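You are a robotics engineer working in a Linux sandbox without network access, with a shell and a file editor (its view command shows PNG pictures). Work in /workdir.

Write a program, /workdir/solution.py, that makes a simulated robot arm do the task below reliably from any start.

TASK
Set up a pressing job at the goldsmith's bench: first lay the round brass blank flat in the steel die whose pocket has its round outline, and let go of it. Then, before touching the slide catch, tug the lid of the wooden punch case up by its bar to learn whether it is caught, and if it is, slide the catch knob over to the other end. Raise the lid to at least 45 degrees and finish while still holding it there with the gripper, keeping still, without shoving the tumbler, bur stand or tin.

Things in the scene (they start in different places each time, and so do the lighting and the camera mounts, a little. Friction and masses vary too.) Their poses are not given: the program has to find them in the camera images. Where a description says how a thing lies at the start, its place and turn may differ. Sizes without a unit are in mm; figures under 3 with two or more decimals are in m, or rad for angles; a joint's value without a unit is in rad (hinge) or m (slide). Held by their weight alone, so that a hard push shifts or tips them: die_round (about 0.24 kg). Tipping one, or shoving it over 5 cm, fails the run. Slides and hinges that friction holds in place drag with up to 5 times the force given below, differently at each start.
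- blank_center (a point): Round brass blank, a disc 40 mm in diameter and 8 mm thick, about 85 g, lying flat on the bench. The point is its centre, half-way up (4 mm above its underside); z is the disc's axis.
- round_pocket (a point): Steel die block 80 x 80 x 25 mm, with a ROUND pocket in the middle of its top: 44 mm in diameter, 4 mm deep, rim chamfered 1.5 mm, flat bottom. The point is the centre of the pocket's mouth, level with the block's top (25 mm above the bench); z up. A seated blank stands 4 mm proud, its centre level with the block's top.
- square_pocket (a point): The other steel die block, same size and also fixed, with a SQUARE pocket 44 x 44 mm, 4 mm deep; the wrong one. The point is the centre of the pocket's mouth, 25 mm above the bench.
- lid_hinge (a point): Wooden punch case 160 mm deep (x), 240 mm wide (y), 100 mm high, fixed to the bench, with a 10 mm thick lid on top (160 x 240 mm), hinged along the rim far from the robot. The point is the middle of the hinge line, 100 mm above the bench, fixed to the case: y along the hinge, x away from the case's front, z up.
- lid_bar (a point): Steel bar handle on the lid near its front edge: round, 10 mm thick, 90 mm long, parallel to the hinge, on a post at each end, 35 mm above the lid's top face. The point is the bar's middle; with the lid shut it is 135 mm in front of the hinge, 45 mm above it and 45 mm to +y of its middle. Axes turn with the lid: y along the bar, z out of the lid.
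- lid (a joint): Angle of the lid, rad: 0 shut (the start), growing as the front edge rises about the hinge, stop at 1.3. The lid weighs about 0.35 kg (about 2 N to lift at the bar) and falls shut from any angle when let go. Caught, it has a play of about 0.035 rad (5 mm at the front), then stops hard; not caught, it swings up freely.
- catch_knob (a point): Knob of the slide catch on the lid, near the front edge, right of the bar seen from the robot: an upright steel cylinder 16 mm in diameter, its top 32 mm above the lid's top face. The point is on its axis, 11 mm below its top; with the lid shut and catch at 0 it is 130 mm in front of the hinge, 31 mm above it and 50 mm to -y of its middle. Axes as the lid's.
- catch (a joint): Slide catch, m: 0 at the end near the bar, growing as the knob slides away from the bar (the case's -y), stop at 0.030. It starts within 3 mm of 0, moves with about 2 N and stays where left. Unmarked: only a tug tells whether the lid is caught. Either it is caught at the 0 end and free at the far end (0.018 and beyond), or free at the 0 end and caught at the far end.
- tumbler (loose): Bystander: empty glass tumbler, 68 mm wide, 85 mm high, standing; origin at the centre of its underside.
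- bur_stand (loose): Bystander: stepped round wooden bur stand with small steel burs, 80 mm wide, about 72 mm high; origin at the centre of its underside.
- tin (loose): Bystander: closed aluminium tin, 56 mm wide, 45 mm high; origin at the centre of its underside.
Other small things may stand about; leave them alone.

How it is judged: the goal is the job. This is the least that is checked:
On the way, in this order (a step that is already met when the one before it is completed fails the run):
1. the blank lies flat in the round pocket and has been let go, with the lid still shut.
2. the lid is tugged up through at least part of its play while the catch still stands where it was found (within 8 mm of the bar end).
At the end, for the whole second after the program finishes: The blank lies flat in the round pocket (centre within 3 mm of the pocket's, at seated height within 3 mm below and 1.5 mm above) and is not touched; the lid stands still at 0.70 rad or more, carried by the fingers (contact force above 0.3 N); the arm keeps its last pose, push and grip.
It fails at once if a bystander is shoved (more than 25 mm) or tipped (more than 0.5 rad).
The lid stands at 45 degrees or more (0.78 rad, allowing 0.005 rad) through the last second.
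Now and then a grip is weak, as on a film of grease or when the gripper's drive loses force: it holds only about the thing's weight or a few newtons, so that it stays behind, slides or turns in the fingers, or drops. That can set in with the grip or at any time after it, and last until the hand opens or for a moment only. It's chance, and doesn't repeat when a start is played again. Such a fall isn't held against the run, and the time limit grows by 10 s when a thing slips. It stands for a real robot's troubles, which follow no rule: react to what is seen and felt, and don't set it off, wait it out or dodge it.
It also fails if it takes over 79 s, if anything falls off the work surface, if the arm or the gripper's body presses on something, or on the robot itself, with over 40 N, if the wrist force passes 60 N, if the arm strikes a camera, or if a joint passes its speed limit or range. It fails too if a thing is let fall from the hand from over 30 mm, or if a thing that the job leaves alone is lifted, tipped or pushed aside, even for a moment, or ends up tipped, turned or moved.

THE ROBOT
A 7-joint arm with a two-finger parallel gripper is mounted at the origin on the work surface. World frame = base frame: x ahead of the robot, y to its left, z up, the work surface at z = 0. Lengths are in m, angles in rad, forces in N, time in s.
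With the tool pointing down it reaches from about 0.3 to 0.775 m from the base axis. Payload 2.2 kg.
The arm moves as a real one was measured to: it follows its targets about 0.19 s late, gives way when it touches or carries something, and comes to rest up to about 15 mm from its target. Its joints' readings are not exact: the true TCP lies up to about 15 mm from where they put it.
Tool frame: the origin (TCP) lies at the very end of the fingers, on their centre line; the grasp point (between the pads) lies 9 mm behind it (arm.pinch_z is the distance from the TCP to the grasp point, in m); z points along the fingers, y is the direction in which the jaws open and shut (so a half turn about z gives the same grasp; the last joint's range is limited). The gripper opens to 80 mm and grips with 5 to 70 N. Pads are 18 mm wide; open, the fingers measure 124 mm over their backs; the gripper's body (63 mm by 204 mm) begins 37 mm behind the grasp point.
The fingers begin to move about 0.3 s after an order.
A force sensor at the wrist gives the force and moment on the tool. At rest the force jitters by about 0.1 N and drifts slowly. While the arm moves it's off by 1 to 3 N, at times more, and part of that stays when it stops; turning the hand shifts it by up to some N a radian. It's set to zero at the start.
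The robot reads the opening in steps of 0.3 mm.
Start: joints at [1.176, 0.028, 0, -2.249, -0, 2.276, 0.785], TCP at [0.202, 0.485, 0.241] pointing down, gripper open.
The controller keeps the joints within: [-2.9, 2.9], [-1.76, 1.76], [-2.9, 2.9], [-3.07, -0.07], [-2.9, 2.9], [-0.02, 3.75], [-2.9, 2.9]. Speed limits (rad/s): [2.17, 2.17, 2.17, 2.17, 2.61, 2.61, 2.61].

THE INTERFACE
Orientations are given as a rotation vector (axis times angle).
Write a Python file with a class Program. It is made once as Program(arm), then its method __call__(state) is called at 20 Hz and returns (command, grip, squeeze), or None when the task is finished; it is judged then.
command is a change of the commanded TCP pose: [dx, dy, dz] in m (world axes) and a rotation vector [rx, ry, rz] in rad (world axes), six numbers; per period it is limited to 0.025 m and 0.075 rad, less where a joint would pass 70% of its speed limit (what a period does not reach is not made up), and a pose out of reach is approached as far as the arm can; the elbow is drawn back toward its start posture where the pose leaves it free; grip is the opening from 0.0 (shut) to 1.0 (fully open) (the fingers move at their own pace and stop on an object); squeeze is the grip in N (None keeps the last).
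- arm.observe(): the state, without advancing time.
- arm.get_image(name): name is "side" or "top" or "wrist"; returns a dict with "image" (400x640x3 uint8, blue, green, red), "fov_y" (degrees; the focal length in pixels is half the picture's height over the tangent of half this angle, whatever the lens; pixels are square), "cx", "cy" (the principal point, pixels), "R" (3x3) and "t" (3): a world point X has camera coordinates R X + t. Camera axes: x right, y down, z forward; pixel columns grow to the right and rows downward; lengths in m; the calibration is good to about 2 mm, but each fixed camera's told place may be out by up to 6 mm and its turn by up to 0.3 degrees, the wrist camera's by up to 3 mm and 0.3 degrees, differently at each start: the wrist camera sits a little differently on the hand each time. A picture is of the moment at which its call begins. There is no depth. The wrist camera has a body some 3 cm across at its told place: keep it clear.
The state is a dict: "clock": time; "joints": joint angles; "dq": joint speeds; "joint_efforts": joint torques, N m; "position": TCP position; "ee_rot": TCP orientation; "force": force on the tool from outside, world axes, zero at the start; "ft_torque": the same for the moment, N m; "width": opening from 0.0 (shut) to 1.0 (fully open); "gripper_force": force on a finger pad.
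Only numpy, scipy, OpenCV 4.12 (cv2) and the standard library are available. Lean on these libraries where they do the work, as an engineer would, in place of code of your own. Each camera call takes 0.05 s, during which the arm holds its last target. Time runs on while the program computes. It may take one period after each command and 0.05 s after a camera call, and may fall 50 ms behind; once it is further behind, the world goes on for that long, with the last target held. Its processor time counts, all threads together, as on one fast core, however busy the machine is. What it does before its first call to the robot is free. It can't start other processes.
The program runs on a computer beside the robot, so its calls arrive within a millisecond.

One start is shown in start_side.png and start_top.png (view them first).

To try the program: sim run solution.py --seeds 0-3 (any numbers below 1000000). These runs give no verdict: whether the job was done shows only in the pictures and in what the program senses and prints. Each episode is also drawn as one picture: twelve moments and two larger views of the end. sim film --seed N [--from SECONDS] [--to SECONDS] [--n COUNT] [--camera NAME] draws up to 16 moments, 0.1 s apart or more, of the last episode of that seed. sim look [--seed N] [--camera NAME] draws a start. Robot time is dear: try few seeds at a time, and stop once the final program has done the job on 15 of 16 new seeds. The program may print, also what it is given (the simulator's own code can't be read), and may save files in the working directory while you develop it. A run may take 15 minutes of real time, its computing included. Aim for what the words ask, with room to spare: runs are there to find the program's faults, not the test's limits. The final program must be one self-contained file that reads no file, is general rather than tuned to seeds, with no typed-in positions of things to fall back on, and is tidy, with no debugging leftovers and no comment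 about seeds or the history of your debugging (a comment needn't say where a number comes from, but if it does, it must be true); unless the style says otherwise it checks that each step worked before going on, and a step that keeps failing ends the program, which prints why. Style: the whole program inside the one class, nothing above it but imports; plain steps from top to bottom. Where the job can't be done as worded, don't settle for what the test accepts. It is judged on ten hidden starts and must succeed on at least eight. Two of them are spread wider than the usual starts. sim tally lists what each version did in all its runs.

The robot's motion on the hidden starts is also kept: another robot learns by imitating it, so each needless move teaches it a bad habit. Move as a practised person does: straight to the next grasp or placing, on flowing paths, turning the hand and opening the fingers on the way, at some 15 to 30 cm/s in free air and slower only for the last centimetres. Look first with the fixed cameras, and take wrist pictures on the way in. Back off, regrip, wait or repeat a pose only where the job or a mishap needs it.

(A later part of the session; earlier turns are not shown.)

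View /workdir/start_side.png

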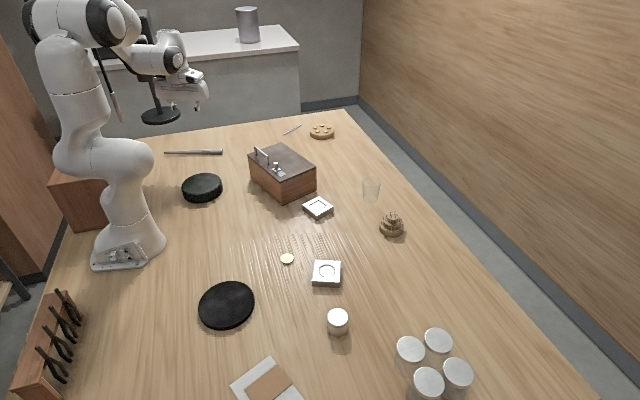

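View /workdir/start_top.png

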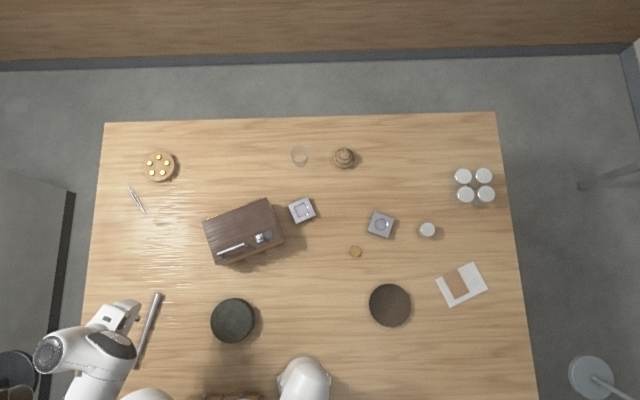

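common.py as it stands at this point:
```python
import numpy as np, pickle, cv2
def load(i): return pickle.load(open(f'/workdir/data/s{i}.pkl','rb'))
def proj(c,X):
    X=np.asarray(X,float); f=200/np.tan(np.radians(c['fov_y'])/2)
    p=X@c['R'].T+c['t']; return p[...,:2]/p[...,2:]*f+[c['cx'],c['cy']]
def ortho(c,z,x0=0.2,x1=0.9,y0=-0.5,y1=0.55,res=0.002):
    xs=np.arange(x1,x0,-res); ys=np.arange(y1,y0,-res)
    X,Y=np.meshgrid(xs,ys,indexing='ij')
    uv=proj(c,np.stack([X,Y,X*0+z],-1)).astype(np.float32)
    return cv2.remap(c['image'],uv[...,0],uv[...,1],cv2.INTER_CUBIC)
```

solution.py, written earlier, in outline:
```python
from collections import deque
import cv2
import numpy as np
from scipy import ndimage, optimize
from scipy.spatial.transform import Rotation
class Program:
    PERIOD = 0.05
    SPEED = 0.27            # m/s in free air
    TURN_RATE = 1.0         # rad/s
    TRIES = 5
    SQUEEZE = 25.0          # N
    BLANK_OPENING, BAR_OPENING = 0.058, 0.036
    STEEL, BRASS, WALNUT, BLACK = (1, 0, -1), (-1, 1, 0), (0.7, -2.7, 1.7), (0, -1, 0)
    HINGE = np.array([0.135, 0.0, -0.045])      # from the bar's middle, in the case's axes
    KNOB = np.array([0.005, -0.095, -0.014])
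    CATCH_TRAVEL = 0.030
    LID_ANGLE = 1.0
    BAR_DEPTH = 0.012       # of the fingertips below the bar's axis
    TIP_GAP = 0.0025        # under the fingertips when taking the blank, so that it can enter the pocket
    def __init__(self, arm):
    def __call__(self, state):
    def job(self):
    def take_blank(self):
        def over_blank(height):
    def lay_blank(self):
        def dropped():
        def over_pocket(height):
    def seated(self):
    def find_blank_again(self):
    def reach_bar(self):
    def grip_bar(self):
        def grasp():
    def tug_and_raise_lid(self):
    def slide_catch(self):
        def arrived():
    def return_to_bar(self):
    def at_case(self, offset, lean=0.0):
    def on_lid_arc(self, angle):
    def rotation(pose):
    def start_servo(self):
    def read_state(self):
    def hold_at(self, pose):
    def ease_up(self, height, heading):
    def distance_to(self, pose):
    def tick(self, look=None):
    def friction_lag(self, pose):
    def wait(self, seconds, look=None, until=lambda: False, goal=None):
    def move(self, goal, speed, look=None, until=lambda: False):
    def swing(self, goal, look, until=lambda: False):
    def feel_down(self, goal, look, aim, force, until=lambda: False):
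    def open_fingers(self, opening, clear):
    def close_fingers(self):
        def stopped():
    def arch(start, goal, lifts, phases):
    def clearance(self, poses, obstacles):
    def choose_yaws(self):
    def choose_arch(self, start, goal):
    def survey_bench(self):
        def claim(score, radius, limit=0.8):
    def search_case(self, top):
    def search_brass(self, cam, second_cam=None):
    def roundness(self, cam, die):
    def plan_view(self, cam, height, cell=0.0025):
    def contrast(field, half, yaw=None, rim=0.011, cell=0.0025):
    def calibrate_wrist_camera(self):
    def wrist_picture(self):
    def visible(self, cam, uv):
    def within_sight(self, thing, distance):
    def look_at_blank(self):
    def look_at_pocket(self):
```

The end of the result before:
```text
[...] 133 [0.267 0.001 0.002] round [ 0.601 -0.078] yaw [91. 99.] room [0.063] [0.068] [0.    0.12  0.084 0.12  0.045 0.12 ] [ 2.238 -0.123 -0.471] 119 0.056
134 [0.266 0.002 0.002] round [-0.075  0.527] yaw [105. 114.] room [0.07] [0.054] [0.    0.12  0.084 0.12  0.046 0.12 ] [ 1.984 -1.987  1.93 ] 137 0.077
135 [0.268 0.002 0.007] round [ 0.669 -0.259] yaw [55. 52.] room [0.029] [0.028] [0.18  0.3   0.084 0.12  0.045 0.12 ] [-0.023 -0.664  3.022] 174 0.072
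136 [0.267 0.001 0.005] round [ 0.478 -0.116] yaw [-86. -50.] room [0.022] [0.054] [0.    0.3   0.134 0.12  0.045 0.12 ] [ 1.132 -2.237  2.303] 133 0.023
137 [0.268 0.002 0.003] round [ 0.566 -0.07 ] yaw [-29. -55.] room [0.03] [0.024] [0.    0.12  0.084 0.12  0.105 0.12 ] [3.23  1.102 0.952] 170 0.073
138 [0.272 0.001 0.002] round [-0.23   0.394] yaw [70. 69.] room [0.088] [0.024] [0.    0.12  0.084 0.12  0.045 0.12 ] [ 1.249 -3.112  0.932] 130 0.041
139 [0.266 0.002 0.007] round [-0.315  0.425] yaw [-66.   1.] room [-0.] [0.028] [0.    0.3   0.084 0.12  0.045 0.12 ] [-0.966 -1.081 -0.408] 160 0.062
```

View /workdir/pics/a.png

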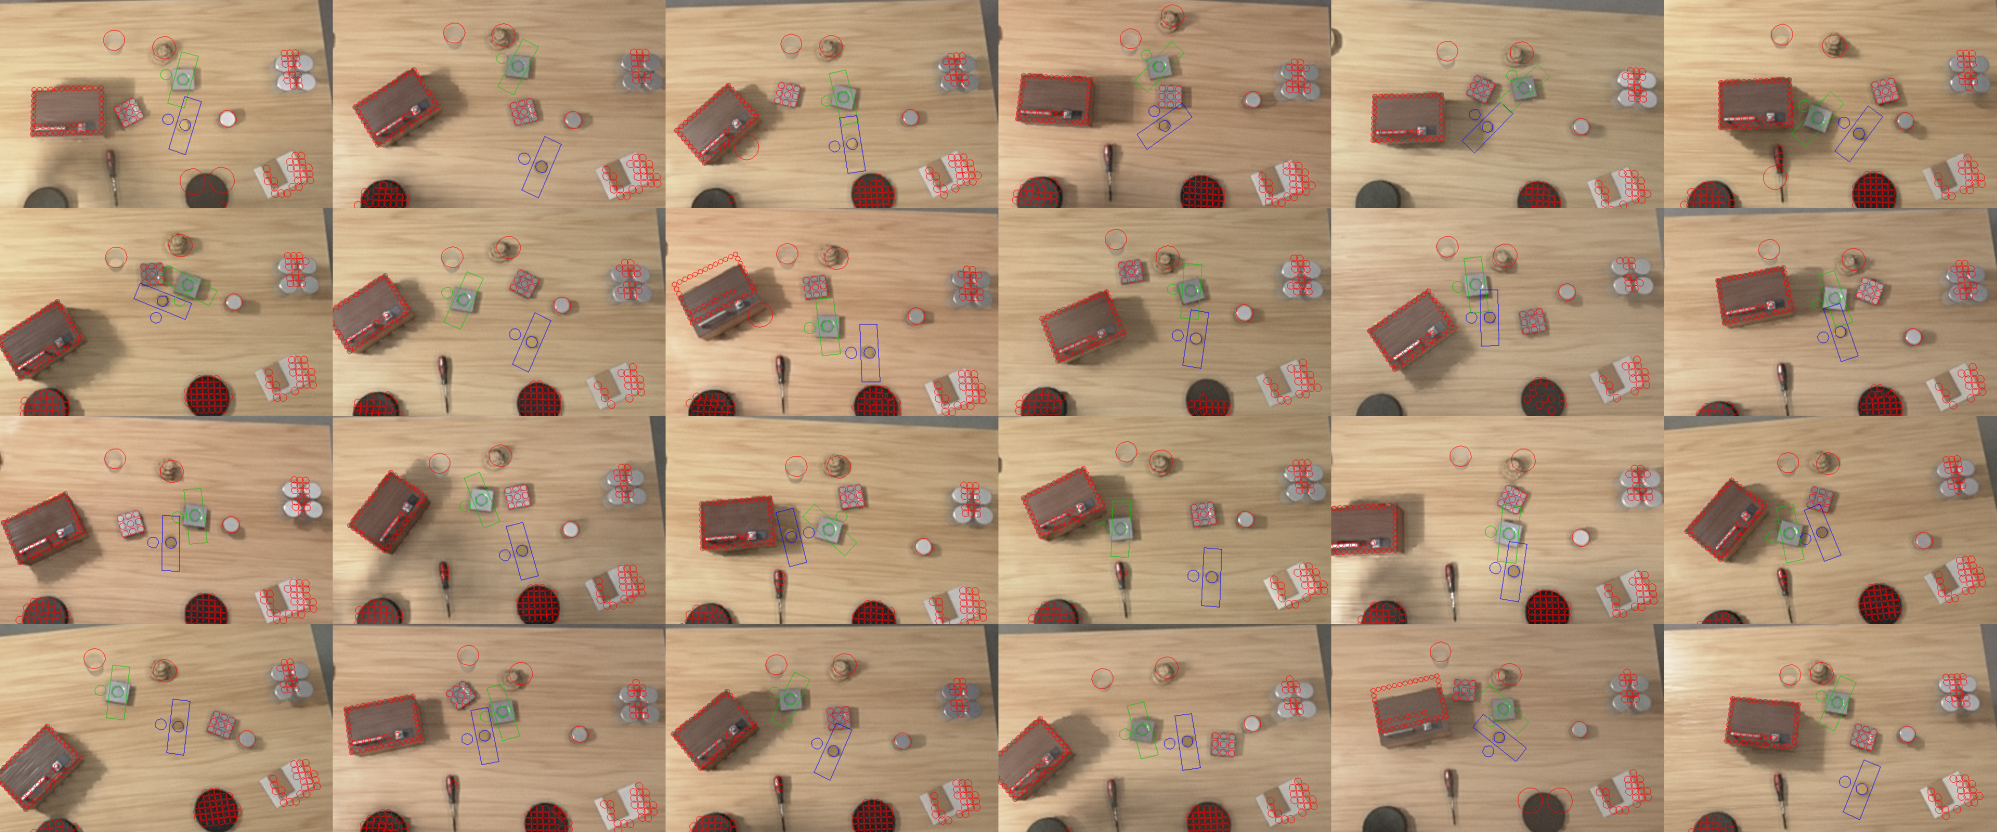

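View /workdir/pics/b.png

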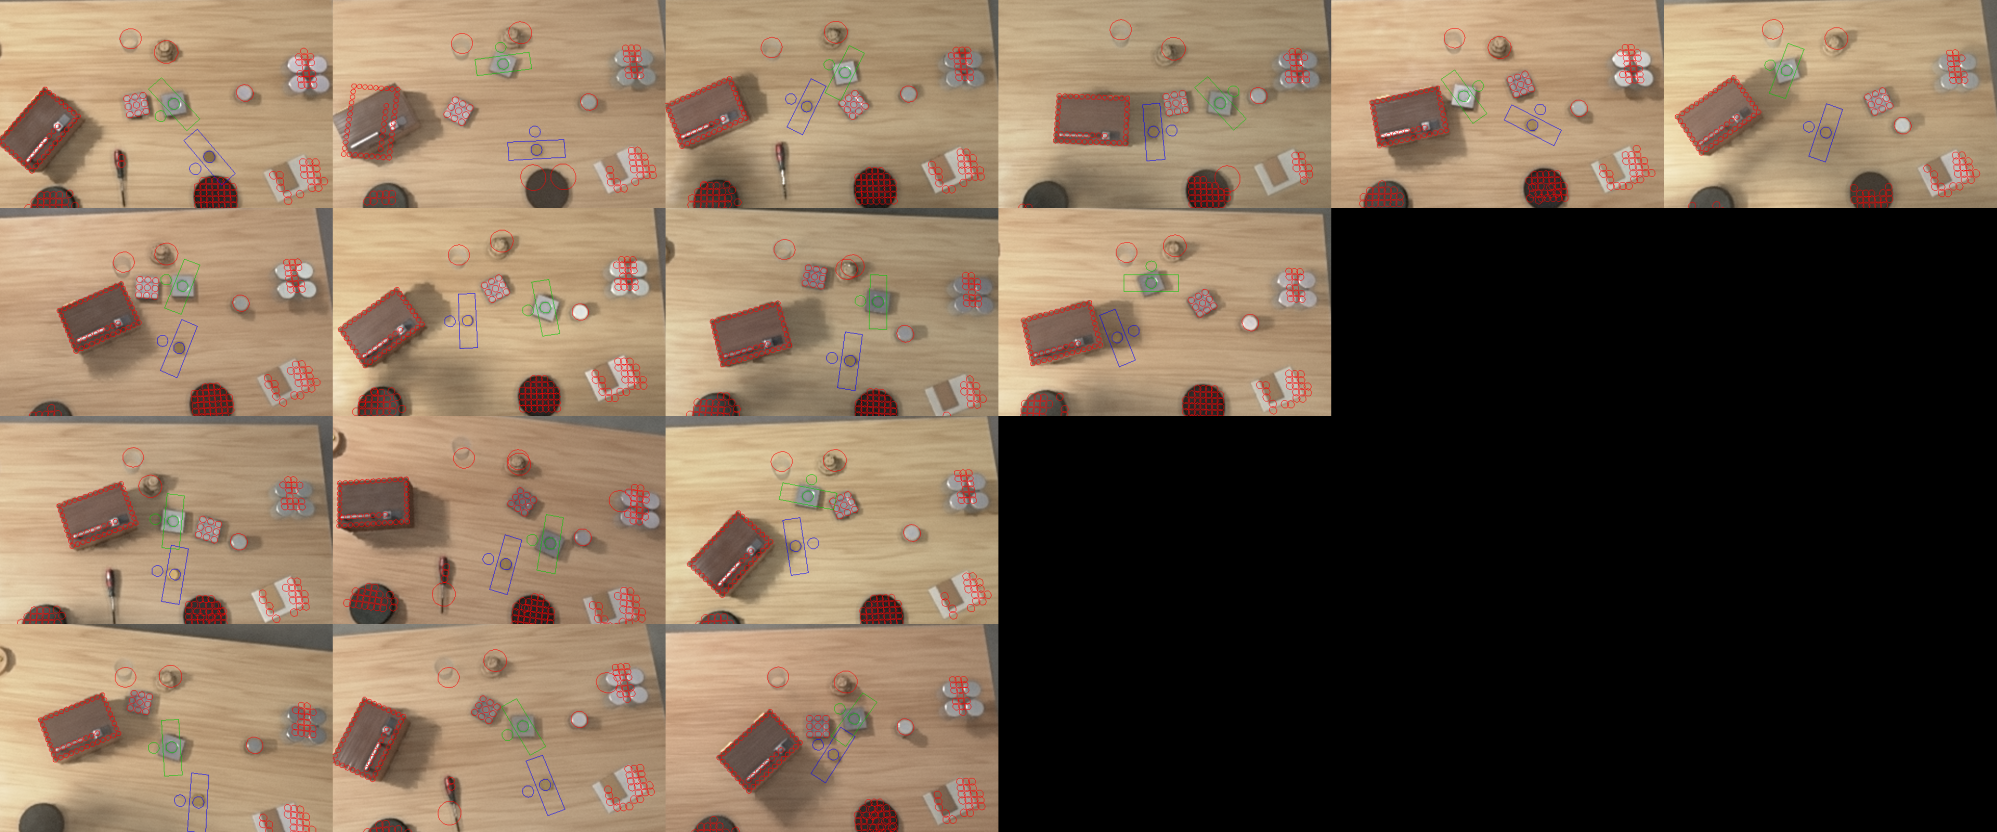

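```bash
cd /workdir; cat > t13.py <<'E'
from common import *; from solution import Program; from scipy import ndimage
np.set_printoptions(precision=3,suppress=True,linewidth=200)
class A:
    def __init__(s,d): s.d=d
    def get_image(s,n): return s.d[n]
    def observe(s): return s.d['st']
rows=[]
for i in [*range(24),*range(100,140)]:
    d=load(i); p=Program(A(d)); p.state=d['st']; p.start_servo()
    rr=[]; o=p.roundness
    def rn(c,x):
        f=p.fit_solid(d['side'],x,p.die_top,p.STEEL,.012,(.01,.01,0,0,0,0))
        rr.append((o(c,x),np.nan if f is None else o(d['side'],f))); return rr[-1][0]
    p.roundness=rn; p.survey_bench()
    g,w,r,l=p.plan_view(d['top'],.008); m=w>-.2
    st=np.minimum(p.contrast(w*m,.018),-3*p.contrast(r*m,.018))
    _,w2,r2,_=p.plan_view(d['side'],.008); su=ndimage.maximum_filter(p.contrast(w2-3*r2,.018),7)
    near=np.linalg.norm(g-p.blank[:3],axis=2)<.03; far=p.free_bench&~near
    y=p.contrast((w-3*r)*m,.018)
    f=lambda s:'%.3f/%.3f'%(s[near].max(),s[far].max())
    loc=(p.blank[:3]-p.case[:3])@cv2.Rodrigues(p.case[3:])[0]
    gap=np.hypot(max(abs(loc[0]-.055)-.08,0),max(abs(loc[1]+.045)-.12,0))
    print(i,'top',f(st),'side',f(su),'min',f(np.minimum(st,su/2)),'y',f(y),'sum',f(st+np.minimum(su,.12)/2),np.array(sorted(rr)).ravel(),'gap %.3f'%gap)
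for i in (102,122,125,136,108,139):
    d=load(i); rows.append(np.hstack([cv2.resize(d['top']['image'][130:290,160:460],None,fx=2,fy=2,interpolation=cv2.INTER_CUBIC),cv2.resize(d['side']['image'][120:280,180:400],None,fx=2,fy=2,interpolation=cv2.INTER_CUBIC)]))
cv2.imwrite('pics/a.png',np.hstack([np.vstack(rows[:3]),np.vstack(rows[3:])]))
E
python3 t13.py
```

View /workdir/pics/a.png

```text
0 top 0.083/0.016 side 0.227/0.159 min 0.083/0.013 y 0.203/0.053 sum 0.143/0.054 [-0.358 -0.707  0.248  0.798] gap 0.118
1 top 0.041/0.024 side 0.180/0.207 min 0.041/0.024 y 0.140/0.068 sum 0.100/0.055 [-0.615 -0.464  0.481  0.031] gap 0.209
2 top 0.071/0.031 side 0.186/0.177 min 0.071/0.028 y 0.148/0.120 sum 0.131/0.072 [-0.308 -1.022  0.444  0.268] gap 0.286
3 top 0.081/0.034 side 0.199/0.196 min 0.081/0.034 y 0.191/0.094 sum 0.141/0.082 [ 0.054 -0.318  0.581  0.844] gap 0.295
4 top 0.093/0.024 side 0.165/0.120 min 0.065/0.022 y 0.203/0.080 sum 0.142/0.048 [ 0.038 -0.532  0.372  0.379] gap 0.248
5 top 0.079/0.024 side 0.195/0.332 min 0.079/0.022 y 0.207/0.119 sum 0.139/0.073 [-0.714 -0.649  0.746  0.47 ] gap 0.399
6 top 0.083/0.022 side 0.258/0.156 min 0.083/0.019 y 0.176/0.068 sum 0.143/0.069 [-0.197  0.04   0.234  0.337] gap 0.149
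7 top 0.086/0.018 side 0.190/0.212 min 0.086/0.014 y 0.191/0.059 sum 0.146/0.074 [-0.361 -0.576  0.331  0.423] gap 0.458
8 top 0.108/0.035 side 0.171/0.104 min 0.086/0.019 y 0.235/0.088 sum 0.168/0.048 [-0.096 -0.285  0.493  0.727] gap 0.415
9 top 0.097/0.036 side 0.120/0.081 min 0.060/0.026 y 0.223/0.078 sum 0.146/0.059 [ 0.057 -0.651  0.741  0.452] gap 0.243
10 top 0.069/0.024 side 0.189/0.121 min 0.069/0.015 y 0.167/0.083 sum 0.129/0.047 [-0.27  -0.785  0.233  0.627] gap 0.234
11 top 0.105/0.028 side 0.115/0.076 min 0.057/0.027 y 0.212/0.114 sum 0.162/0.065 [-0.323 -0.86   0.6    0.434] gap 0.263
12 top 0.064/0.023 side 0.182/0.185 min 0.064/0.017 y 0.155/0.066 sum 0.124/0.066 [ 0.043 -0.615  0.518  0.748] gap 0.121
13 top 0.057/0.023 side 0.204/0.236 min 0.057/0.015 y 0.136/0.089 sum 0.117/0.066 [-0.169 -0.655  0.458  0.431] gap 0.287
14 top 0.066/0.022 side 0.250/0.242 min 0.064/0.022 y 0.180/0.067 sum 0.126/0.071 [-0.281 -0.46   0.54   0.828] gap 0.192
15 top 0.052/0.018 side 0.177/0.165 min 0.052/0.018 y 0.131/0.080 sum 0.112/0.065 [-0.449 -0.47   0.661  0.513] gap 0.268
16 top 0.070/0.033 side 0.188/0.250 min 0.070/0.030 y 0.168/0.117 sum 0.130/0.075 [-0.472 -0.919  0.671  0.832] gap 0.184
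17 top 0.052/0.016 side 0.213/0.196 min 0.052/0.016 y 0.160/0.097 sum 0.112/0.069 [-0.14  -0.497  0.566  0.422] gap 0.201
18 top 0.047/0.035 side 0.196/0.233 min 0.047/0.033 y 0.147/0.105 sum 0.107/0.077 [-0.266 -0.441  0.775  0.137] gap 0.283
19 top 0.078/0.031 side 0.175/0.259 min 0.076/0.031 y 0.167/0.088 sum 0.138/0.085 [ 0.194 -0.489  0.6    0.833] gap 0.242
20 top 0.047/0.023 side 0.190/0.229 min 0.047/0.021 y 0.118/0.060 sum 0.107/0.069 [-0.302 -0.766  0.489  0.368] gap 0.315
21 top 0.080/0.016 side 0.194/0.227 min 0.064/0.015 y 0.192/0.081 sum 0.140/0.062 [-0.294 -0.393  0.447  0.756] gap 0.409
22 top 0.079/0.020 side 0.155/0.093 min 0.078/0.010 y 0.194/0.063 sum 0.139/0.047 [-0.129  0.175  0.808 -0.11 ] gap 0.222
23 top 0.066/0.034 side 0.172/0.255 min 0.062/0.021 y 0.146/0.074 sum 0.122/0.074 [-0.131 -1.085  0.532  0.796] gap 0.108
100 top 0.060/0.020 side 0.184/0.122 min 0.060/0.017 y 0.131/0.081 sum 0.120/0.067 [-0.112 -0.021  0.481  0.526] gap 0.289
101 top 0.085/0.031 side 0.251/0.230 min 0.079/0.018 y 0.219/0.078 sum 0.145/0.073 [-0.368 -0.579  0.215  0.606] gap 0.402
102 top 0.069/0.026 side 0.165/0.152 min 0.061/0.018 y 0.146/0.110 sum 0.128/0.048 [-0.436 -0.314  0.472  0.658] gap 0.343
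103 top 0.076/0.028 side 0.192/0.158 min 0.076/0.022 y 0.153/0.092 sum 0.136/0.068 [-0.234 -0.339  0.606  0.776] gap 0.309
104 top 0.063/0.039 side 0.200/0.256 min 0.063/0.039 y 0.148/0.105 sum 0.123/0.099 [-0.263 -0.691  0.744  0.488] gap 0.429
105 top 0.109/0.032 side 0.227/0.186 min 0.089/0.032 y 0.258/0.097 sum 0.169/0.082 [-0.29  -0.409  0.701  0.828] gap 0.441
106 top 0.099/0.021 side 0.166/0.158 min 0.083/0.014 y 0.212/0.071 sum 0.159/0.061 [-0.401 -0.24   0.474  0.714] gap 0.301
107 top 0.099/0.017 side 0.231/0.179 min 0.099/0.010 y 0.219/0.083 sum 0.159/0.067 [-0.271 -0.123  0.746  0.225] gap 0.385
108 top 0.044/0.032 side 0.172/0.231 min 0.044/0.026 y 0.106/0.109 sum 0.104/0.081 [-0.424 -0.986  0.615  0.483] gap 0.054
109 top 0.051/0.029 side 0.065/0.242 min 0.032/0.021 y 0.159/0.084 sum 0.083/0.073 [-0.139 -0.797  0.539  0.341] gap 0.362
110 top 0.098/0.032 side 0.183/0.183 min 0.091/0.032 y 0.202/0.095 sum 0.158/0.076 [-0.291 -0.315  0.584  0.577] gap 0.217
111 top 0.083/0.026 side 0.191/0.245 min 0.083/0.024 y 0.211/0.085 sum 0.143/0.080 [-0.277 -0.619  0.363  0.541] gap 0.283
112 top 0.082/0.035 side 0.212/0.187 min 0.066/0.034 y 0.176/0.088 sum 0.134/0.071 [-0.135 -0.628  0.558  0.623] gap 0.264
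113 top 0.063/0.021 side 0.201/0.271 min 0.059/0.017 y 0.140/0.096 sum 0.119/0.065 [-0.164 -0.766  0.644  0.79 ] gap 0.155
114 top 0.079/0.029 side 0.194/0.263 min 0.079/0.027 y 0.159/0.113 sum 0.139/0.080 [-0.121 -0.978  0.674  0.409] gap 0.236
115 top 0.050/0.027 side 0.158/0.158 min 0.050/0.018 y 0.121/0.120 sum 0.106/0.053 [-0.253 -0.445  0.823  0.651] gap 0.248
116 top 0.034/0.026 side 0.175/0.254 min 0.034/0.026 y 0.146/0.080 sum 0.093/0.063 [-0.09  -0.99   0.463  0.581] gap 0.128
117 top 0.064/0.025 side 0.170/0.142 min 0.063/0.017 y 0.153/0.086 sum 0.123/0.054 [-0.186 -0.632  0.333  0.767] gap 0.178
118 top 0.063/0.037 side 0.183/0.182 min 0.063/0.037 y 0.167/0.109 sum 0.123/0.088 [-0.293 -0.883  0.551 -0.031] gap 0.445
119 top 0.072/0.021 side 0.206/0.152 min 0.072/0.021 y 0.217/0.102 sum 0.132/0.076 [-0.289 -0.229  0.698  0.573] gap 0.398
120 top 0.048/0.029 side 0.189/0.173 min 0.048/0.025 y 0.188/0.102 sum 0.108/0.079 [ 0.036 -0.347  0.442  0.242] gap 0.209
121 top 0.073/0.020 side 0.215/0.130 min 0.073/0.020 y 0.190/0.076 sum 0.133/0.042 [-0.435 -0.655  0.812  0.643] gap 0.409
122 top 0.081/0.028 side 0.214/0.197 min 0.081/0.028 y 0.175/0.070 sum 0.141/0.075 [-0.032 -0.34   0.487  0.74 ] gap 0.193
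123 top 0.052/0.021 side 0.174/0.224 min 0.052/0.021 y 0.138/0.102 sum 0.112/0.067 [-0.179 -1.055  0.295  0.415] gap 0.274
124 top 0.053/0.032 side 0.203/0.265 min 0.053/0.028 y 0.223/0.122 sum 0.109/0.080 [-0.472 -0.398  0.579  0.825] gap 0.465
125 top 0.082/0.028 side 0.221/0.194 min 0.082/0.015 y 0.171/0.131 sum 0.142/0.063 [-0.398 -0.646  0.438  0.653] gap 0.495
126 top 0.088/0.028 side 0.190/0.139 min 0.088/0.028 y 0.189/0.114 sum 0.148/0.077 [-0.274 -0.403  0.607  0.471] gap 0.208
127 top 0.084/0.014 side 0.219/0.338 min 0.084/0.014 y 0.206/0.077 sum 0.144/0.061 [-0.344 -0.73   0.604  0.759] gap 0.158
128 top 0.055/0.026 side 0.177/0.186 min 0.055/0.026 y 0.155/0.083 sum 0.115/0.075 [-0.123 -0.607  0.691  0.761] gap 0.150
129 top 0.064/0.026 side 0.166/0.102 min 0.064/0.012 y 0.198/0.077 sum 0.124/0.042 [-0.254 -0.032  0.23   0.436] gap 0.213
130 top 0.085/0.041 side 0.196/0.133 min 0.066/0.041 y 0.172/0.086 sum 0.142/0.088 [ 0.117 -1.032  0.237  0.864] gap 0.215
131 top 0.123/0.020 side 0.238/0.227 min 0.119/0.020 y 0.253/0.104 sum 0.183/0.071 [ 0.102 -0.918  0.507  0.807] gap 0.361
132 top 0.040/0.029 side 0.173/0.109 min 0.040/0.021 y 0.145/0.070 sum 0.100/0.054 [-0.265 -0.688  0.687  0.59 ] gap 0.071
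133 top 0.080/0.028 side 0.198/0.198 min 0.056/0.017 y 0.183/0.168 sum 0.136/0.067 [-0.078 -0.287  0.601  0.773] gap 0.358
134 top 0.077/0.032 side 0.257/0.205 min 0.077/0.023 y 0.180/0.103 sum 0.137/0.075 [-0.075 -0.626  0.527  0.48 ] gap 0.539
135 top 0.072/0.025 side 0.213/0.245 min 0.072/0.025 y 0.202/0.083 sum 0.132/0.067 [-0.259 -0.891  0.669  0.617] gap 0.115
136 top 0.023/0.025 side 0.200/0.172 min 0.023/0.016 y 0.116/0.095 sum 0.083/0.065 [-0.116 -0.569  0.478  1.022] gap 0.091
137 top 0.096/0.027 side 0.156/0.111 min 0.073/0.019 y 0.205/0.092 sum 0.155/0.040 [-0.07  -0.658  0.566  0.307] gap 0.305
138 top 0.041/0.019 side 0.209/0.182 min 0.041/0.019 y 0.125/0.099 sum 0.101/0.064 [-0.23  -0.494  0.394  0.156] gap 0.235
139 top 0.064/0.024 side 0.173/0.156 min 0.062/0.020 y 0.133/0.071 sum 0.123/0.066 [-0.315 -0.551  0.425  0.614] gap 0.053
```

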